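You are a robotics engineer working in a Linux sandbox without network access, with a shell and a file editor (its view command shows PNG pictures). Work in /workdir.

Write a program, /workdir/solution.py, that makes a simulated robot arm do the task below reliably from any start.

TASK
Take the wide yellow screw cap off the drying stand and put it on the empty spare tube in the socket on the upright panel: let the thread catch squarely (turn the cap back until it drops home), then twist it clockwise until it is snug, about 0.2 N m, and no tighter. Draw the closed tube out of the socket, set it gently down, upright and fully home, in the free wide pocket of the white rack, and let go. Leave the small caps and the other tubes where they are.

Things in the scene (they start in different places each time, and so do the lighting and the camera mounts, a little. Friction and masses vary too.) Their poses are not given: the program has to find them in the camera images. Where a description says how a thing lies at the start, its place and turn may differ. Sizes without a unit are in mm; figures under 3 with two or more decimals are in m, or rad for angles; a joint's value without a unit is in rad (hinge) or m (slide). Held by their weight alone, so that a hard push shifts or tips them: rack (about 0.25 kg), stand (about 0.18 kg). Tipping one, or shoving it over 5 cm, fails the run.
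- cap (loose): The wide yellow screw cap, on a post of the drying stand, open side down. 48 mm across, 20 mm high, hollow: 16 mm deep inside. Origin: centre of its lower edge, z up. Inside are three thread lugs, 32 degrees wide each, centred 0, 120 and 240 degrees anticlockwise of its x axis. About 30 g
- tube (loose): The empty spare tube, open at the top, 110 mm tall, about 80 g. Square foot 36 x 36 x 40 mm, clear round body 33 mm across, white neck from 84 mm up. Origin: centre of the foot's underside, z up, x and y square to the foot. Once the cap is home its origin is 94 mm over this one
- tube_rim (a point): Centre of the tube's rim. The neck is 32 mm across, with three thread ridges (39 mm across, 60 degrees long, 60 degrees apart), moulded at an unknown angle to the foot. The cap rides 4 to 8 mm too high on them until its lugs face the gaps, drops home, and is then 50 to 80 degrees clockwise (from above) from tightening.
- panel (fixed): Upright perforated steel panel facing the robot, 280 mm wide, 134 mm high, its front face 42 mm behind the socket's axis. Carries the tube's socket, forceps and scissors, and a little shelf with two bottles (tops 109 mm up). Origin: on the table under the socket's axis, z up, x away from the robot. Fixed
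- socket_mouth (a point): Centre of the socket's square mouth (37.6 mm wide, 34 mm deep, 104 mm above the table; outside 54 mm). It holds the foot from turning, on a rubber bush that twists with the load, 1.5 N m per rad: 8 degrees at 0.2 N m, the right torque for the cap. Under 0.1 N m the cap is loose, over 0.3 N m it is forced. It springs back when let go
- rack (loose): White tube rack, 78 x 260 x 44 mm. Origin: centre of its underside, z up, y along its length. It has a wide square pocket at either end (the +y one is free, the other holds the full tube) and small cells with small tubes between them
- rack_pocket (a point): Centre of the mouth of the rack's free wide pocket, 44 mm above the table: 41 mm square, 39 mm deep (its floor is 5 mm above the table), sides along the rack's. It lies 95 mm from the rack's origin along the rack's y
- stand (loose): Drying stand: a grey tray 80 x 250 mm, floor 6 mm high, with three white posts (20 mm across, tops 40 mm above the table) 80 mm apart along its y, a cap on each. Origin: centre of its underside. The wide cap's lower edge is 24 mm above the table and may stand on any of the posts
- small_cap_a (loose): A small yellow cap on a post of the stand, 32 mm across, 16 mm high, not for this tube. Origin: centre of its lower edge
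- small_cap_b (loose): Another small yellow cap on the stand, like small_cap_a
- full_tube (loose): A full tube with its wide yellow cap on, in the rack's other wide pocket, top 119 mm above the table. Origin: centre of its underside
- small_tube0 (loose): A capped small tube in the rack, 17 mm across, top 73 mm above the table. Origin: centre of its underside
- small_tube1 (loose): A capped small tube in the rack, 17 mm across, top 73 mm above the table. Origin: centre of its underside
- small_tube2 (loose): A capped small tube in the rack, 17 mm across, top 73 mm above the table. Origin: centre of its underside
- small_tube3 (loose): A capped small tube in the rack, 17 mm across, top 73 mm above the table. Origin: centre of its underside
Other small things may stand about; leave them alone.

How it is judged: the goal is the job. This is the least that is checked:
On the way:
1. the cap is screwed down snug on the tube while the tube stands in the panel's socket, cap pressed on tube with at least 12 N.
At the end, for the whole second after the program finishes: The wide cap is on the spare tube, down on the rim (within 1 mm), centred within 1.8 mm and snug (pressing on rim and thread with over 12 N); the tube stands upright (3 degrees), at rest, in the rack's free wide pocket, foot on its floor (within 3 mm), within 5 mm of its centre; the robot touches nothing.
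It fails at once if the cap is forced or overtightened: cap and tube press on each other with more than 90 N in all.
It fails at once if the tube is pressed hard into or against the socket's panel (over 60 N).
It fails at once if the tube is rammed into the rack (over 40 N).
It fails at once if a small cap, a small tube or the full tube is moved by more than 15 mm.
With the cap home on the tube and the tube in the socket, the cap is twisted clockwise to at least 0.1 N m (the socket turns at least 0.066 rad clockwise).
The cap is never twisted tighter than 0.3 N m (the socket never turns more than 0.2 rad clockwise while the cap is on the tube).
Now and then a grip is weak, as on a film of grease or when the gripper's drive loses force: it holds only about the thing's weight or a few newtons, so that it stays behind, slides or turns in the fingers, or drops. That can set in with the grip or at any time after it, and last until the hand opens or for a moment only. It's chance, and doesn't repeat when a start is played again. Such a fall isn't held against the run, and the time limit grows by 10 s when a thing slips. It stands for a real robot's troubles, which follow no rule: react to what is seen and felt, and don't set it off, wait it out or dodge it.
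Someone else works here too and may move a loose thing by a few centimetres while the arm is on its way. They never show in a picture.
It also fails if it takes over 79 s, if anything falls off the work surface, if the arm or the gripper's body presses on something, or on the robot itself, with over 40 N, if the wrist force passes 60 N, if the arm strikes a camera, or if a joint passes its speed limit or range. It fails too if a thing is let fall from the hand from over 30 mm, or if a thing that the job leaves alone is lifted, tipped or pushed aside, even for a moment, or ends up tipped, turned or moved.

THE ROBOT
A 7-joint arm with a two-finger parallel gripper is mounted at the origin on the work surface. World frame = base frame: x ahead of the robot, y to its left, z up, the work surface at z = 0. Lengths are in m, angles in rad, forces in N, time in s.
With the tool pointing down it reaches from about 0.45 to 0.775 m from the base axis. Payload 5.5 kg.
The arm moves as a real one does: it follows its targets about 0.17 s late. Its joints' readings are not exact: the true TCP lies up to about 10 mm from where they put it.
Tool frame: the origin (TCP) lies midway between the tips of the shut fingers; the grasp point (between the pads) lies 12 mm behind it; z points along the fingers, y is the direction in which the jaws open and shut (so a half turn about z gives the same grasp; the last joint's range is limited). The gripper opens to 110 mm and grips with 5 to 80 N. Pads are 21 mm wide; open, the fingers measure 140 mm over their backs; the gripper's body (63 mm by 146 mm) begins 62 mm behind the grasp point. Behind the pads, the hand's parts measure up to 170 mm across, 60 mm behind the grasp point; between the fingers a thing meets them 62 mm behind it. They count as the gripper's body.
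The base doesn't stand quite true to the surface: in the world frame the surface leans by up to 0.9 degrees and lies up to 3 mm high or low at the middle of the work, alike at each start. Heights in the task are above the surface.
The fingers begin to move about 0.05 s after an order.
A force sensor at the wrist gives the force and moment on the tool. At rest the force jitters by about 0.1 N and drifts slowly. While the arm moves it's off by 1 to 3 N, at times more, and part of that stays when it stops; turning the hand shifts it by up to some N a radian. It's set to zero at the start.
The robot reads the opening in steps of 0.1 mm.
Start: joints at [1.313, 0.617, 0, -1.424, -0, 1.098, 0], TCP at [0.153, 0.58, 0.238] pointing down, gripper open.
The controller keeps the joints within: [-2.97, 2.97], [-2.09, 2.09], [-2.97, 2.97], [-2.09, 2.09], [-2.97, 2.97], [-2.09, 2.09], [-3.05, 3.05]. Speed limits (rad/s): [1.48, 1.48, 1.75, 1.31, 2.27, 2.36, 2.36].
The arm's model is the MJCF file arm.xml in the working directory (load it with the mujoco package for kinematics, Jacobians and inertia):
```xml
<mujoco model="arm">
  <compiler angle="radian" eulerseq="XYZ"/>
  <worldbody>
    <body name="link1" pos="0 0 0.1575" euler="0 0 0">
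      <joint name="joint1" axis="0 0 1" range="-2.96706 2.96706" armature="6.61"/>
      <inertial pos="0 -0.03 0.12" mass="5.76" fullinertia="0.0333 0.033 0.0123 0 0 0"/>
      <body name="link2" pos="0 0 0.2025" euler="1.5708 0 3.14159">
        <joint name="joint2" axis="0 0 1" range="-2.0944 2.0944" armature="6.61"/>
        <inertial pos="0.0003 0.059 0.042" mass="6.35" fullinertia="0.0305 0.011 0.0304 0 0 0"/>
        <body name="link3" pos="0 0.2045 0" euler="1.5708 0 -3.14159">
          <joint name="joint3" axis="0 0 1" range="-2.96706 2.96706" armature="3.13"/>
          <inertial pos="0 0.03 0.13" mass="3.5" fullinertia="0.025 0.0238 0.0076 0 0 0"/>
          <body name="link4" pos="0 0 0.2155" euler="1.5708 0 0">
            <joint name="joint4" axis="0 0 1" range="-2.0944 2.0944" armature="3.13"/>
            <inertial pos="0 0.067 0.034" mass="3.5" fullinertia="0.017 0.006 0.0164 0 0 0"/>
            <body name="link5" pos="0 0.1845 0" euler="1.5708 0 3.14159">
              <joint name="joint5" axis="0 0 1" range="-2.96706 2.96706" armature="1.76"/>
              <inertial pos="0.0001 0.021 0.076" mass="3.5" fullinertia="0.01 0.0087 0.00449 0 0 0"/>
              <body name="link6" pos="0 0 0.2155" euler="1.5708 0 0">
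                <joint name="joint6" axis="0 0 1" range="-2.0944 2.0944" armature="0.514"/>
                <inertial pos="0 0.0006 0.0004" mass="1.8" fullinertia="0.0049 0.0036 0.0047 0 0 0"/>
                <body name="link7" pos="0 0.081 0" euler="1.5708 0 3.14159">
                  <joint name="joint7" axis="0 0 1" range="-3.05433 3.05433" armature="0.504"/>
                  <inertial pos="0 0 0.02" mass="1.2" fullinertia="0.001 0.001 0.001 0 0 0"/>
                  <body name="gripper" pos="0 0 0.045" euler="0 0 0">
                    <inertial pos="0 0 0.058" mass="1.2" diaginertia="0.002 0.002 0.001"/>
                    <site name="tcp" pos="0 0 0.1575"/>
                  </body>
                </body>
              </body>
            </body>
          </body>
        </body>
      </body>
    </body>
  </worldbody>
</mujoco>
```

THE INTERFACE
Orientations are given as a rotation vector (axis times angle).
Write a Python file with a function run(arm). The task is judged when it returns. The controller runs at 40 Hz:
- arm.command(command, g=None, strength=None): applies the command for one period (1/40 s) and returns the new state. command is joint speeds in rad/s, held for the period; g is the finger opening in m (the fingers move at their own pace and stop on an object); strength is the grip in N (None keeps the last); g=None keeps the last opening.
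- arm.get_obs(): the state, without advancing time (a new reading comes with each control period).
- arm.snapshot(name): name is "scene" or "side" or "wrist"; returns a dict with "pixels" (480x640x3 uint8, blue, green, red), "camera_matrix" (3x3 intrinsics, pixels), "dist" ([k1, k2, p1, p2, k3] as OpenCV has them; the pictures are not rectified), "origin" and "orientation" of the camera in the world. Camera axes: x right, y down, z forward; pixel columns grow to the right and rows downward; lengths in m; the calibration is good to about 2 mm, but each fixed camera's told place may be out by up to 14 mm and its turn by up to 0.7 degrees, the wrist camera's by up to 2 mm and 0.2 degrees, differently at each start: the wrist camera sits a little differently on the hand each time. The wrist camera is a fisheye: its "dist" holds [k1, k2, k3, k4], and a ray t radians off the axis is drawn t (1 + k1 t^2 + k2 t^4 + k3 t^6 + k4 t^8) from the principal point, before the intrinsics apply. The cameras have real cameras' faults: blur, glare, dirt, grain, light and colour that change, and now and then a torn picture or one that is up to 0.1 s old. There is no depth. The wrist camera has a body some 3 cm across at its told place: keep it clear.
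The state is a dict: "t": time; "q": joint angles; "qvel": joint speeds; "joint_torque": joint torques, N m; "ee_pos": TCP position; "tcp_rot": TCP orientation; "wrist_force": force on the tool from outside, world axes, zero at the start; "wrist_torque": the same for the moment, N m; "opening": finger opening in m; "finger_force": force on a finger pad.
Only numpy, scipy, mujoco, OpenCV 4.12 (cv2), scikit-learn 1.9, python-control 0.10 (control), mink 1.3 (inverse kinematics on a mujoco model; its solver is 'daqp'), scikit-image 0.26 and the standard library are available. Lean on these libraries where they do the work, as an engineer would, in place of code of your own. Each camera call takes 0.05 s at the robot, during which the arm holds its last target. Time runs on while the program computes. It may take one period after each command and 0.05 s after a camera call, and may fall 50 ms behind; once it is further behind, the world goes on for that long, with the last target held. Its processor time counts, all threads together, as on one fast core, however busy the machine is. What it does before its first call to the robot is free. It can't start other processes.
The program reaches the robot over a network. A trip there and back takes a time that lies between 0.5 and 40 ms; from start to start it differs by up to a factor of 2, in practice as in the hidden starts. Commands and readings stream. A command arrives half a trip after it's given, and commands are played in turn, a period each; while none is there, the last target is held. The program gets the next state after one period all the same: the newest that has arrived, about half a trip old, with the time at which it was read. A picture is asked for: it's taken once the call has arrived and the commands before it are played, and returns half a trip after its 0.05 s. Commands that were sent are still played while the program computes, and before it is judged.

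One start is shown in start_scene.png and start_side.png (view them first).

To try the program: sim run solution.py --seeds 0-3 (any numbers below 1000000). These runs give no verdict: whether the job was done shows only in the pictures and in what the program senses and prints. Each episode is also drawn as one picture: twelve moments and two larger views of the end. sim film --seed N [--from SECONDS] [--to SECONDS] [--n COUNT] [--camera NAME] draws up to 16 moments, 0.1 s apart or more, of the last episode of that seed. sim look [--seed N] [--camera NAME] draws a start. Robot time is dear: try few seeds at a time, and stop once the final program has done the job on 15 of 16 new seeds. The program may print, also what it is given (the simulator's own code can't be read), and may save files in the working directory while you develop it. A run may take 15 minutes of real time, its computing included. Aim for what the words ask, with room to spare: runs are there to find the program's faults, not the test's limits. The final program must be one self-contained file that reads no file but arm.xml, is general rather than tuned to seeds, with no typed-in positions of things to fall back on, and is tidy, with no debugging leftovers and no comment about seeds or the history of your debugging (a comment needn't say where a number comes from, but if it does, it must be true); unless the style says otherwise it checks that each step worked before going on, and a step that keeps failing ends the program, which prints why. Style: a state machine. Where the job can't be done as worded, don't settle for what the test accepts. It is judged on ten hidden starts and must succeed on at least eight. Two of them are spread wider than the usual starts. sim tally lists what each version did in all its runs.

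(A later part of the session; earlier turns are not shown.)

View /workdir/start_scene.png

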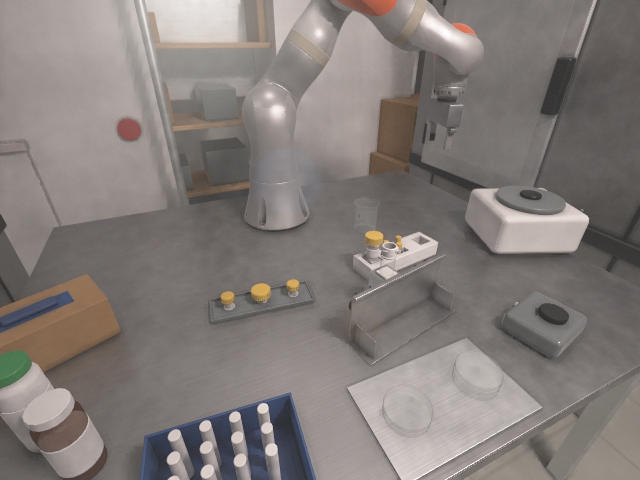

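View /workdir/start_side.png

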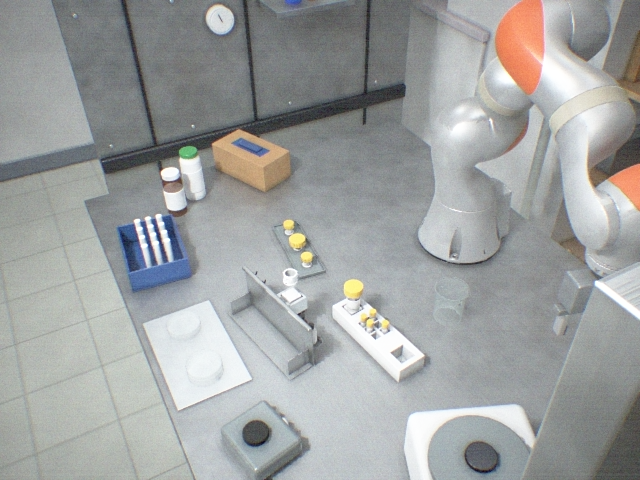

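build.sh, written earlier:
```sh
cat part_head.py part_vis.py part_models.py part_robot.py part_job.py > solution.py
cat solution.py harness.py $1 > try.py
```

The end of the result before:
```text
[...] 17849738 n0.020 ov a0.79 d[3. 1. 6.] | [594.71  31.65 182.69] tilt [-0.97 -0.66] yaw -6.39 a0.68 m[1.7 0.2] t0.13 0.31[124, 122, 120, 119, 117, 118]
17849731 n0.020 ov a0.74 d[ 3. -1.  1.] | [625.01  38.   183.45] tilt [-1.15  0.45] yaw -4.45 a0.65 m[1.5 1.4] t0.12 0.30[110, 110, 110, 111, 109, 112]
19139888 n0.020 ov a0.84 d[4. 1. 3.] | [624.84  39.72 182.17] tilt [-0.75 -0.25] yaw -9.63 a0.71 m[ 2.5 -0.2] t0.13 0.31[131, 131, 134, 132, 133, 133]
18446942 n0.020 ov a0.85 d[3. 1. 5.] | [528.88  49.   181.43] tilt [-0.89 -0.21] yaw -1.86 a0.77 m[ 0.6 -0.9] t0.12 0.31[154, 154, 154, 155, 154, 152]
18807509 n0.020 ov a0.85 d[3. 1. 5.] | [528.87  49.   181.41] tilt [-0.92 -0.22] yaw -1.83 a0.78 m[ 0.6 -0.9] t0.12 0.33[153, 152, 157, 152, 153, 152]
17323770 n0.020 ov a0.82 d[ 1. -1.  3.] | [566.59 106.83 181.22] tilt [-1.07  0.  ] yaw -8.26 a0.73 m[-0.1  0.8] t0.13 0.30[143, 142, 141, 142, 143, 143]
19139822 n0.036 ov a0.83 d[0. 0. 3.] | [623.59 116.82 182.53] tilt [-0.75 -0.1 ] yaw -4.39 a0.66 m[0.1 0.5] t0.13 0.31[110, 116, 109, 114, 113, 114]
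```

```bash
cd /workdir && ls && cat build.sh && wc -l part_*.py && cat part_job.py
```

```bash
cd /workdir && cat part_head.py part_vis.py part_models.py
```

```bash
cd /workdir && cat part_robot.py dev2.py harness.py; sim tally | tail -30
```

```text
arm.xml
build.sh
d
dev.py
dev2.py
f.py
f2.py
f_drop.py
harness.py
m.png
m2.png
m3.png
m4.png
mont.py
motion.py
p0.py
p1.py
part_head.py
part_job.py
part_models.py
part_robot.py
part_vis.py
pics
solution.py
start_scene.png
start_side.png
t.py
try.py
vis.py
cat part_head.py part_vis.py part_models.py part_robot.py part_job.py > solution.py
cat solution.py harness.py $1 > try.py
   39 part_head.py
  567 part_job.py
  115 part_models.py
  206 part_robot.py
  262 part_vis.py
 1189 total
# --------------------------------------------------------------------- job

RIM_HEIGHT = 0.180      # over the table
CAP_DEPTH = 0.016       # from the rim to the cap's lower edge, when home
FOOT_DROP = 0.094       # from the cap's lower edge to the foot's underside
POST_SEAT = 0.024       # height of the cap's lower edge on the stand
POCKET_MOUTH = 0.044    # over the table
POCKET_DEPTH = 0.039
RACKED = POCKET_MOUTH - POCKET_DEPTH + FOOT_DROP    # height of a racked tube's cap
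CLEAR = 0.150           # only the spare tube in its socket is higher than this
ELBOW_TIGHTEST = 0.077  # TCP height at which the wrist is level with the shoulder
HOME_GAP = 4 * MM       # a cap that is home measures less than this above home
SNUG = 0.2              # N m
BUSH = 1.5              # N m per rad
OVERVIEWS = np.array([35, 0, -35, 15, -15, 50, -50]) * DEG
NUDGES = np.array([(0, 0, 0), (2, 0, 0), (-2, 0, 0), (0, 2, 0), (0, -2, 0)]) * MM
MAX_VISITS = 6


class Job:
    """The state machine: each state is a method that returns the next state, or None when done."""

    def __init__(self, arm):
        self.robot = Robot(arm)
        self.overviews = []
        self.rim = self.table = self.rack = None
        self.cap = None         # where the wide cap was last seen out of the hand
        self.stand_tops = []    # the tops of the stand's posts and small caps
        self.held = None        # the cap's lower edge in the tool frame
        self.foot = None        # the tube's foot in the tool frame
        self.fallen = False     # the cap has left its post by accident
        self.home = False       # the cap has been found to be down on the rim
        self.snug = False       # the cap is screwed tight
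        self.trouble = "none"

    def run(self):
        state, visits = self.find_tube, Counter()
        while state:
            name = state.__name__
            visits[name] += 1
            print(f"{self.robot.obs['t']:5.1f} s  {name}")
            try:
                if visits[name] > MAX_VISITS:
                    raise Trouble(f"it keeps failing; the last trouble was that {self.trouble}")
                state = state()
            except Dropped:
                self.fallen = True
                state = self.retry(self.recover, "the fingers have closed on nothing")
            except Trouble as trouble:
                print(f"Giving up in {name}: {trouble}")
                return
        print(f"{self.robot.obs['t']:5.1f} s  done")

    def retry(self, state, trouble):
        self.trouble = trouble
        print(f"         {trouble}")
        return state

    # ---- getting about

    def height(self, p):
        return self.table.inv()(p)[2]

    def at_height(self, p, height):
        return p + self.robot.up * (height - self.height(p))

    def travel(self, p, yaw, tip):
        """Goes to p over the top of everything."""
        robot = self.robot
        safe = RIM_HEIGHT + 0.025
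        if robot.holding:
            safe = CLEAR + self.foot.p[2] if self.snug else safe + self.held[2]
        if self.height(robot.p) < safe - 0.005:
            robot.move(self.at_height(robot.p, safe))
        robot.move(self.at_height(p, max(safe, self.height(p))), yaw, tip)
        if self.height(p) < safe - 0.001:
            robot.move(p)

    def room(self, p, yaw):
        """The least distance from the open hand at this pose to the things that must not be touched."""
        panel = [(0.047, y, -0.046, 0.008) for y in np.linspace(-0.14, 0.14, 29)]          # x, y, top, radius
        panel += [(0.025, y, -0.071, 0.02) for y in np.linspace(-0.12, 0.12, 13)]           # tools and bottles
        panel += [(x, y, -0.076, 0.012) for x in (-0.018, 0, 0.018) for y in (-0.018, 0, 0.018)]
        panel += [] if self.snug else [(0, 0, 0, 0.022)]
        rack = [(x, y, 0, 0.005) for x in (-0.036, 0, 0.036) for y in np.linspace(-0.222, 0.032, 27)]
        rack += [(0, -0.190, 0.075, 0.026)] + [(0, y, 0.029, 0.025) for y in (-0.081, -0.105, -0.129)]
        things = [(*frame(thing[:3]), thing[3]) for frame, group in ((self.rim, panel), (self.rack, rack))
                  for thing in group]
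        things += [(*top, 0.016) for top in self.stand_tops if np.linalg.norm((top - p)[:2]) > 0.02]
        things = np.array(things)
        local = Pose(p, self.robot.orientation(yaw, UPRIGHT)).inv()(things[:, :3])
        parts = (((-0.012, -0.052, -1), (0.012, 0.052, 0)),         # fingers
                 ((-0.035, -0.087, -1), (0.035, 0.087, -0.070)),    # body
                 ((-0.100, -0.020, -1), (0, 0.020, -0.120)),        # camera
                 ((-0.055, -0.055, -1), (0.055, 0.055, -0.145)))    # wrist
        outside = np.array([local - np.clip(local, low, high) for low, high in parts])
        return np.min(np.maximum(np.linalg.norm(outside[..., :2], axis=-1) - things[:, 3], outside[..., 2]))

    def approach(self, p, yaws, below=0.0):
        """The yaw and tip with which to bring down a point `below` the TCP to p.

        The yaw leaves room for the hand and keeps the last joint near its middle. Close to the base,
        where the elbow cannot fold far enough, the hand leans outwards by as little as will do.
        """
        robot, turn = self.robot, rot_z(azimuth(p))
        yaws = [yaw for yaw in yaws if abs(yaw - azimuth(p)) < 150 * DEG]
        yaw = max(yaws, key=lambda yaw: min(self.room(p + below * UP, yaw), 0.011) - 0.002 * abs(yaw - azimuth(p)))
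        if self.room(p + below * UP, yaw) <= 0:
            raise Trouble(f"there is no room for the hand at {np.round(p, 3)}")
        for angle in np.arange(6) * DEG:
            tightest = np.r_[p[:2], ELBOW_TIGHTEST] + turn @ (below * angle - 0.006, 0, 0)
            if robot.reaches(tightest, yaw, turn @ (0, angle, 0)):
                return yaw, turn @ (0, angle, 0)
        raise Trouble(f"{np.round(p, 3)} is out of reach")

    # ---- seeing

    def overview(self, angle):
        self.robot.opening = 0.0
        self.robot.move(rot_z(angle) @ (0.57, 0, 0.40), angle, UPRIGHT)
        return self.robot.look()

    def next_overview(self):
        self.overviews.append(self.overview(OVERVIEWS[len(self.overviews) % len(OVERVIEWS)]))
        return self.overviews[-1]

    def look_for_cap(self, p, within):
        """The wide cap nearest to p and about as high, from a fresh picture; None if there is none."""
        for _ in range(2):
            view = self.robot.look()
            caps = find_caps(view, self.table)
            if not caps or min(np.linalg.norm(cap.p - p) for cap in caps) > 0.01:
                cap, agree, _ = refine([view], CAP, Pose(p, self.table.R), [0.01, 0.01, 0.005, *FIXED], (10, 5, 2))
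                caps += [cap] if agree > 0.45 else []
            caps = [cap for cap in caps if np.linalg.norm((cap.p - p)[:2]) < within and abs(cap.p[2] - p[2]) < 0.03]
            if caps:
                return min(caps, key=lambda cap: np.linalg.norm(cap.p - p))
        return None

    def fit_rack(self, view, near, reach, yaws):
        guesses = [Pose(self.at_height(guess.p, POCKET_MOUTH), self.robot.lean @ guess.R)
                   for guess in search(view, RACK, self.at_height(near, POCKET_MOUTH), reach, yaws, 3)] + [self.rack] * bool(self.rack)
        rack, agree, _ = best_fit(view, RACK, guesses, [0.005, 0.005, 0.004, 0.002, 0.002, 0.05])
        print("   rack", rack.p, rack.yaw / DEG, self.height(rack.p), agree)  # DEV
        return rack if agree > 0.42 else None

    def track_rack(self):
        """Fits the rack afresh from over its pocket; returns how far it has moved, or None if it is not seen."""
        for _ in range(2):
            view = self.robot.look()
            x, y, z = view.tcp(self.held)
            view.blockers += [(x, y, 0.026, z, z + 0.02), (x, y, 0.027, z - FOOT_DROP, z)]
            rack = self.fit_rack(view, self.rack.p, 0.08, self.rack.yaw + np.arange(-24, 25, 2) * DEG)
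            if rack:
                moved, self.rack = np.linalg.norm((rack.p - self.rack.p)[:2]), rack
                return moved
        return None

    def fit_held(self, guess):
        """The cap in the tool frame, judged by its size and judged at the guess's depth; and the agreement."""
        view = self.robot.look(settle=False)
        cap, agree, _ = refine([view], CAP, Pose(view.tcp(guess), self.robot.lean), [0.005] * 3 + FIXED, (10, 5, 2))
        by_size, eye = view.tcp.inv()([cap.p, view.eye])
        return by_size, eye + (by_size - eye) * (guess[2] - eye[2]) / (by_size[2] - eye[2]), agree

    def hold_is_good(self):
        """Whether the grip has stayed firm and the cap is where it was. If it has slid, self.held follows it."""
        for _ in range(2):
            _, held, agree = self.fit_held(self.held)
            if np.linalg.norm(held - self.held) > .0006 or agree < .55: print("   hold", (held - self.held) * 1e3, agree)  # DEV
            if agree > 0.4 and np.linalg.norm(held - self.held) < 1.1 * MM:
                return not self.robot.weakened
        fits = [self.fit_held(self.held + (0, 0, slide)) for slide in (-0.008, 0, 0.008, 0.014)]
        held, _, agree = max(fits, key=lambda fit: fit[2])
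        print("   slid", (held - self.held) * 1e3, agree)  # DEV
        if agree > 0.4:
            if self.foot:
                self.foot.p += held - self.held
            self.held = held
        return False

    # ---- handling the cap

    def take_hold(self):
        """Comes down around the cap from just above and grips it; True if it is in the fingers."""
        robot = self.robot
        if self.fallen and self.height(self.cap.p) < 0.07:      # feel the way down, and keep above the tray's rim
            robot.move(self.cap.p + 0.022 * robot.up)
            robot.tare()
            if robot.lower(self.cap.p[2] + 0.012):
                robot.move(robot.p + 0.002 * robot.up)
        else:
            robot.move(self.cap.p + 0.001 * robot.up, speed=0.12)
        robot.tare()
        if not robot.grip():
            return False
        _, self.held, agree = self.fit_held(robot.tcp.inv()(self.cap.p))
        print("   held", self.held * 1e3, agree, robot.obs["opening"], robot.obs["finger_force"])  # DEV
        return agree > 0.4

    def cap_gap(self):
        """How far above home the held cap is."""
        return (self.robot.tcp(self.held) - self.rim.p) @ self.robot.up + CAP_DEPTH

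    def lower_cap(self):
        """Lowers the held cap until it bears on the tube; False if the hand sinks past home instead."""
        return self.robot.lower(self.robot.tcp.p[2] - self.cap_gap() - 0.005)

    def turn_cap(self, angle):
        """One period of turning the held cap about its own axis while bearing down on it."""
        robot = self.robot
        robot.p = robot.p + (robot.orientation(robot.yaw) - robot.orientation(robot.yaw + angle)) @ self.held
        robot.press(BEARING, robot.yaw + angle)

    def unwind(self):
        """Lets the bush spring back, and a little more, to the middle of the foot's play."""
        robot = self.robot
        for _ in range(60):
            twist = robot.wrench()[5]
            if twist < 0.025:
                break
            self.turn_cap(np.clip(robot.true_yaw + twist / BUSH + 1.5 * DEG - robot.yaw, 0, 20 * DEG * DT))
        robot.settle()

    def over_pocket(self, rise, yaw, tip=None):
        """The hand's place, and the yaw nearest to `yaw`, that put the foot squarely `rise` above the pocket."""
        skew = self.rack.yaw - Pose(UP, self.robot.orientation(yaw, tip) @ self.foot.R).yaw
        yaw += (skew + np.pi / 4) % (np.pi / 2) - np.pi / 4
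        foot_middle = self.robot.orientation(yaw, tip) @ (self.foot.p - (0, 0, 0.015))
        return self.rack((0, 0, rise + 0.015)) - foot_middle, yaw

    # ---- states

    def find_tube(self):
        if not self.overviews:
            self.next_overview()        # this one lies on the way
        view = self.next_overview()
        self.rim, agree, _ = find_panel(view)
        print("   panel", self.rim.p, agree)  # DEV
        if agree < 0.42:
            return self.retry(self.find_tube, "the panel is not to be seen")
        return self.measure_tube

    def measure_tube(self):
        """Close views from three sides give the rim, the table's lean and the camera's offset on the hand."""
        robot = self.robot
        robot.opening = 0.11
        views, yaws, wrenches = [], azimuth(self.rim.p) + np.array([-55, 0, 55]) * DEG, []
        for yaw in yaws:
            robot.move(self.rim.p + 0.035 * UP, yaw)
            views.append(robot.look())
            wrenches.append(robot.mean_wrench(3))
        rim, agree, _ = measure_panel(views, self.rim)
        print("   rim", rim.p, rim.R[:2, 2] / DEG, rim.yaw / DEG, agree, robot.mount)  # DEV
        if agree < 0.35 or rim.R[2, 2] < np.cos(3 * DEG):
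            robot.mount[:] = 0
            return self.retry(self.find_tube, "the close views of the tube do not agree")
        robot.learn_drift(yaws, np.array(wrenches))
        robot.lean = Rot.align_vectors([rim.R[:, 2]], [UP])[0].as_matrix()
        self.rim, self.table = rim, Pose(rim((0, 0, -RIM_HEIGHT)), robot.lean)
        return self.find_cap_and_rack

    def find_cap_and_rack(self):
        """The two wide caps differ in height: the low one is on the stand, the high one marks the rack."""
        for view in self.overviews:
            for cap in find_caps(view, self.table):
                height = self.height(cap.p)
                if abs(height - POST_SEAT) < 0.035:
                    ray = cap.p - view.eye
                    self.cap = Pose(cap.p + ray * (POST_SEAT - height) / ray[2], cap.R)
                elif abs(height - RACKED) < 0.04 and not self.rack:
                    self.rack = self.fit_rack(view, cap.p + (0, 0.16, 0), 0.17, np.arange(-56, 57, 2) * DEG)
        if self.cap and self.rack:
            return self.pick_up
        self.next_overview()
        return self.find_cap_and_rack if len(self.overviews) < 4 else self.retry(
            self.find_cap_and_rack, "the cap or the rack is not to be seen")

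    def pick_up(self):
        """Lifts the cap, alone or with the tube screwed to it, from wherever it stands."""
        robot = self.robot
        robot.opening = JAW_OPEN
        yaw, tip = self.approach(self.cap.p, azimuth(self.cap.p) + np.arange(-120, 121, 15) * DEG)
        self.travel(self.cap.p + 0.11 * robot.up, yaw, tip)
        for rise in (0.035, None):
            cap = self.look_for_cap(self.cap.p, 0.1)
            if cap is None:
                self.fallen = True
                return self.retry(self.recover, "the cap is not where it was")
            moved, self.cap = np.linalg.norm((cap.p - self.cap.p)[:2]), cap
            print("   cap", cap.p, self.height(cap.p), moved, (yaw - azimuth(cap.p)) / DEG, self.room(cap.p, yaw))  # DEV
            if moved > 0.02 or (moved > 0.005 and not robot.reaches(np.r_[cap.p[:2], ELBOW_TIGHTEST], yaw, tip)):
                return self.retry(self.pick_up, "the cap has moved")
            if rise:
                self.note_stand()
                robot.move(cap.p + rise * robot.up)
        if not self.take_hold():
            return self.retry(self.recover, "the fingers have missed the cap")
        if self.snug:
            self.foot = robot.tcp.inv() @ Pose(self.cap((0, 0, -FOOT_DROP)), self.robot.lean @ rot_z(self.foot_yaw))
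        seat = robot.tcp(self.held)[2]
        if not robot.weakened:
            robot.move(robot.p + 0.02 * robot.up)
            robot.settle()
            if self.hold_is_good():
                return self.find_pocket if self.snug else self.offer_cap
            robot.move(robot.p - np.clip(robot.tcp(self.held)[2] - seat - 0.002, 0, 0.02) * robot.up)
        return self.retry(self.recover, "the grip on the cap is weak")

    def note_stand(self):
        """While the cap is on its post, notes the stand's caps, for the fingers to keep clear of."""
        if abs(self.height(self.cap.p) - POST_SEAT) < 0.01:
            view = self.robot.look(settle=False)
            tops = [view.on_plane(centre, self.cap.p[2] + 0.016)[0] for *_, centre in yellow_patches(view, [0.24])]
            self.stand_tops = [top for top in tops if np.linalg.norm(top - self.cap.p) < 0.18]

    def offer_cap(self):
        """Brings the cap down over the neck until it bears on the thread ridges or is home."""
        robot = self.robot
        yaw, square = azimuth(self.rim.p), not (robot.tip.any() or self.fallen)
        self.travel(self.rim.p - robot.orientation(yaw, UPRIGHT) @ self.held + 0.025 * robot.up, yaw, UPRIGHT)
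        square &= self.hold_is_good()
        for offset in NUDGES:
            robot.move(self.rim(offset + 0.004 * UP) - robot.orientation(yaw) @ self.held)
            robot.tare()
            square &= self.lower_cap() & self.hold_is_good()
            print("   gap", self.cap_gap(), robot.wrench())  # DEV
            if self.cap_gap() < 0.011:
                return self.turn_back if square else self.retry(self.regrip, "the cap is not held squarely")
            view = robot.look(settle=False)
            if self.fallen and looks_hollow(view, Pose(view.tcp(self.held) + 0.020 * robot.up, robot.lean)):
                return self.retry(self.turn_over, "the cap is upside down")
            robot.move(robot.p + 0.008 * robot.up)
        return self.retry(self.regrip, "the cap does not go over the neck")

    def turn_over(self):
        """Takes the upside-down cap off the rim from the side, rolls it over and lays it on the neck."""
        robot = self.robot
        robot.release()
        robot.move(robot.p + 0.05 * robot.up)
        yaw = (self.rim.yaw + azimuth(self.rim.p)) / 2 + np.copysign(62 * DEG, self.rack.p[1] - self.rim.p[1])
        ahead = rot_z(yaw)[:, 0]
        to_tcp = robot.lean @ (0.012 * ahead + 0.007 * UP)
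        robot.move(self.rim.p + to_tcp + 0.05 * robot.up, yaw, np.cross(ahead, UP) * np.pi / 2)
        robot.move(self.rim.p + to_tcp + 0.005 * robot.up)
        cap = self.look_for_cap(self.rim.p, 0.015)      # the arm's errors are different in this posture
        side_on = (cap or self.rim).p + to_tcp
        print("   side on", cap and cap.p - self.rim.p)  # DEV
        robot.move(side_on)
        robot.settle()
        if cap and robot.grip():
            robot.move(side_on + 0.045 * robot.up)
            robot.move(robot.p, yaw + np.copysign(np.pi, robot.q[6]))
            for offset in NUDGES:
                robot.move(side_on + 0.011 * robot.up + offset)
                robot.tare()
                robot.lower(side_on[2] - 0.007)
                print("   laid", robot.tcp.p[2] - side_on[2], robot.wrench())  # DEV
                if robot.tcp.p[2] < side_on[2] + 0.001:
                    break
                robot.move(robot.p + 0.004 * robot.up)
            else:
                robot.lower(side_on[2])
        robot.release()
        robot.move(side_on + 0.06 * robot.up)
        robot.move(self.rim((0, 0, 0.06)), azimuth(self.rim.p), UPRIGHT)
        return self.regrip

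    def turn_back(self):
        """Turns the cap anticlockwise until its lugs fall off the ridges and it drops home."""
        robot = self.robot
        if self.cap_gap() < (HOME_GAP if self.home else 0.3 * MM):
            return self.tighten
        start, felt_home = robot.yaw, False
        while not felt_home and robot.yaw - start < 125 * DEG and not robot.weakened and self.cap_gap() > -0.005:
            self.turn_cap(25 * DEG * DT)
            force = robot.wrench()
            if -force[5] > min(0.05 + 0.015 * max(force[2], BEARING), 0.16):
                print("   block", self.cap_gap(), force, (robot.yaw - start) / DEG)  # DEV
                for _ in range(6):      # the lugs have met the ridges' ends, as they do when home already
                    self.turn_cap(-1.5 * DEG)
                felt_home = True
            elif force[2] < 0.6:
                riding = self.cap_gap()
                felt_home = self.lower_cap() and riding - self.cap_gap() > 0.003
                print("   drop", riding, self.cap_gap(), (robot.yaw - start) / DEG)  # DEV
        if felt_home and self.hold_is_good() and self.cap_gap() < HOME_GAP:
            return self.tighten
        return self.retry(self.regrip, "the cap has slipped or not dropped home")

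    def tighten(self):
        """Turns clockwise, never aiming further than would wind the bush up to the snug torque."""
        robot = self.robot
        self.home = True
        start, deadline, twist = robot.yaw, robot.obs["t"] + 8, 0.0
        while twist < 0.97 * SNUG:
            force = robot.wrench()
            twist += 0.5 * (force[5] - twist)
            sunk = force[2] < 0.3 and twist < 0.04 and not self.lower_cap()
            if (sunk or robot.weakened or self.cap_gap() < -0.005 or robot.obs["t"] > deadline
                    or start - robot.yaw > 135 * DEG):
                self.unwind()
                return self.retry(self.regrip, "the fingers turn without the cap getting tight")
            aim = robot.true_yaw - (1.06 * SNUG - force[5]) / BUSH
            self.turn_cap(np.clip(aim - robot.yaw, -35 * DEG * DT, 90 * DEG * DT))
        twist = robot.mean_wrench()[5]
        print(f"         {twist:.3f} N m after {(start - robot.yaw) / DEG:.0f} degrees")
        print("   gap", self.cap_gap(), robot.wrench())  # DEV
        self.unwind()
        if twist < 0.8 * SNUG or not self.hold_is_good():
            return self.retry(self.regrip, "the cap has slipped in the fingers")
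        if self.cap_gap() > HOME_GAP:
            return self.retry(self.regrip, "the cap is stiff but not home")
        self.snug = True
        return self.draw_tube

    def regrip(self):
        """Lets go of the cap on the tube in the socket and grips it afresh."""
        robot = self.robot
        self.foot = None
        robot.release()
        seat = self.rim((0, 0, -CAP_DEPTH))
        robot.move(self.at_height(robot.p, max(self.height(robot.p), RIM_HEIGHT + 0.022)))
        robot.move(seat + 0.04 * robot.up, azimuth(seat), UPRIGHT)
        self.cap = self.look_for_cap(seat, 0.015)
        if self.cap is None:
            return self.retry(self.recover, "the cap is not on the tube")
        print("   cap", self.cap.p - seat)  # DEV
        if not self.take_hold():
            return self.retry(self.regrip, "the fingers have missed the cap")
        if not self.lower_cap() or not self.hold_is_good():
            return self.retry(self.regrip, "the grip on the cap is weak")
        print("   gap", self.cap_gap(), robot.wrench())  # DEV
        if self.cap_gap() > 0.011:
            return self.retry(self.offer_cap, "the cap lies on the rim")
        return self.turn_back

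    def draw_tube(self):
        robot = self.robot
        self.foot = robot.tcp.inv() @ Pose(self.rim((0, 0, -CAP_DEPTH - FOOT_DROP)), self.rim.R)
        self.foot.p[2] = self.held[2] + FOOT_DROP
        seat = robot.p[2]
        for rise in (0.012, 0.026, 0.042):
            while robot.p[2] < seat + rise:
                force = robot.wrench()
                if force[2] < -15:
                    robot.lower(seat - 0.003)
                    return self.retry(self.regrip, "the tube sticks in the socket")
                robot.servo(robot.p + 0.03 * DT * robot.up + robot.give_way(force), robot.yaw)
            if rise < 0.03 and not self.hold_is_good():
                robot.settle()
                robot.lower(seat - 0.003, 0.012)
                return self.retry(self.regrip, "the tube slips in the fingers")
        return self.find_pocket

    def find_pocket(self):
        robot = self.robot
        _, square = self.over_pocket(0, robot.yaw)
        yaw, tip = self.approach(self.rack((0, 0, -POCKET_DEPTH)), square + np.arange(-4, 5) * np.pi / 2, FOOT_DROP)
        self.travel(*self.over_pocket(CLEAR - POCKET_MOUTH, yaw, tip), tip)
        self.hold_is_good()
        moved = self.track_rack()
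        if moved is None:
            robot.move(robot.p + 0.04 * robot.up, yaw + np.copysign(25 * DEG, azimuth(robot.p) - yaw))
            self.track_rack()
            return self.retry(self.find_pocket, "the rack is not to be seen")
        return self.retry(self.find_pocket, "the rack has moved") if moved > 0.006 else self.set_down

    def set_down(self):
        """Lowers the foot to the pocket's floor; if it lands on the edge, steps away from where it bears."""
        robot = self.robot
        robot.move(*self.over_pocket(0.015, robot.yaw))
        self.hold_is_good()
        if (self.track_rack() or 0) > 0.006:
            return self.retry(self.find_pocket, "the rack has moved")
        robot.move(*self.over_pocket(0.005, robot.yaw))
        robot.tare()
        mouth = self.over_pocket(0, robot.yaw)[0][2]
        floor = mouth - POCKET_DEPTH
        for lowest, speed in ((mouth - 0.004, 8 * MM), (floor + 0.009, 25 * MM), (floor - 0.006, 4 * MM)):
            if robot.lower(lowest, speed):
                break
        wrench = robot.mean_wrench(8)
        print("   floor", robot.tcp.p[2] - floor, wrench)  # DEV
        slid = self.held[2]
        self.hold_is_good()
        if robot.tcp.p[2] - (self.held[2] - slid) < floor + 0.006:
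            return self.let_go
        lever = robot.tcp(self.foot.p) - robot.tcp((0, 0, -SENSOR_TO_TCP))
        bearing_side = robot.tcp.R.T @ np.cross(robot.up, wrench[3:] - np.cross(lever, wrench[:3]))
        print("   side", bearing_side / wrench[2])  # DEV
        robot.move(self.at_height(robot.p, self.height(self.over_pocket(0.015, robot.yaw)[0])))
        moved = self.track_rack() or 0
        if moved > 0.006:
            return self.retry(self.find_pocket, "the rack has moved")
        if moved < 0.002 and wrench[2] > 1:
            self.foot.p += 3 * MM * bearing_side / np.linalg.norm(bearing_side)
        return self.retry(self.set_down, "the foot catches on the pocket's edge")

    def let_go(self):
        robot = self.robot
        seat = self.at_height(robot.tcp(self.held), self.height(self.rack.p) - POCKET_MOUTH + RACKED)
        robot.release()
        robot.move(robot.p + 0.06 * robot.up)
        cap = self.look_for_cap(seat, 0.01)
        print("   final", cap and (cap.p - seat))  # DEV
        if cap is None or abs(cap.p[2] - seat[2]) > 0.008:
            return self.retry(self.recover, "the tube does not stand in the pocket")
        return None

    def topple_cap(self):
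        """Pushes a cap that lies on its side over towards its open end."""
        robot = self.robot
        robot.opening = JAW_OPEN
        axis = self.cap.R[:, 2] * np.copysign(1, self.cap.R[:, 2] @ self.cap.p)
        yaw, tip = self.approach(self.cap.p + 0.016 * UP, azimuth(axis) + np.array([-np.pi, 0, np.pi]))
        self.travel(self.cap.p + 0.08 * robot.up, yaw, tip)
        view = robot.look()
        cap = find_lying_cap(view, self.table)
        if cap is None:
            return self.retry(self.recover, "the cap is not lying where it was")
        near = cap.R[:, 2] * np.copysign(1, cap.R[:, 2] @ (view.eye - cap.p))
        push = near if looks_hollow(view, Pose(cap.p + 0.010 * near, cap.R)) else -near
        start = cap.p - 0.028 * push + 0.015 * robot.up
        print("   topple", cap.p, push, self.room(start, yaw))  # DEV
        if self.room(start, yaw) <= 0:
            push, start = -push, start + 0.056 * push
        robot.opening = 0.0
        robot.move(start + 0.015 * robot.up)
        robot.move(start)
        robot.move(start + 0.036 * push, speed=0.08)
        robot.opening = JAW_OPEN
        robot.move(robot.p + 0.1 * robot.up)
        self.cap = self.look_for_cap(self.at_height(cap.p + 0.03 * push, 0), 0.05)
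        return self.pick_up if self.cap else self.retry(self.recover, "the cap has not fallen flat")

    def recover(self):
        """Opens the hand, finds the cap again and takes the job up from where it is."""
        robot = self.robot
        if self.foot:
            self.foot_yaw = (robot.tcp @ self.foot).yaw
        robot.release()
        if self.height(robot.p) < 0.28:
            robot.move(self.at_height(robot.p, 0.28))
        robot.move(robot.p, azimuth(robot.p), UPRIGHT)
        angles = sorted(OVERVIEWS[:3], key=lambda angle: abs(angle - azimuth(robot.p)))
        for view in chain([robot.look()], map(self.overview, angles)):
            for cap in find_caps(view, self.table):
                height, in_rack = self.height(cap.p), self.rack.inv()(cap.p)
                print("   seen", cap.p, height)  # DEV
                if np.linalg.norm((cap.p - self.rim.p)[:2]) < 0.02 and height > CLEAR:
                    return self.regrip
                if np.hypot(in_rack[0], in_rack[1] + 0.19) < 0.07 and abs(height - RACKED) < 0.035:
                    continue            # the full tube
                if self.snug and np.hypot(*in_rack[:2]) < 0.008 and abs(height - RACKED) < 0.008:
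                    return None
                if height > (FOOT_DROP if self.snug else 0) - 0.015:
                    self.cap, self.home = cap, self.snug
                    return self.pick_up
            if not self.snug and (cap := find_lying_cap(view, self.table)):
                self.cap = cap
                return self.topple_cap
        raise Trouble("the closed tube has fallen over" if self.snug else "the cap is nowhere to be seen")


def run(arm):
    Job(arm).run()
```

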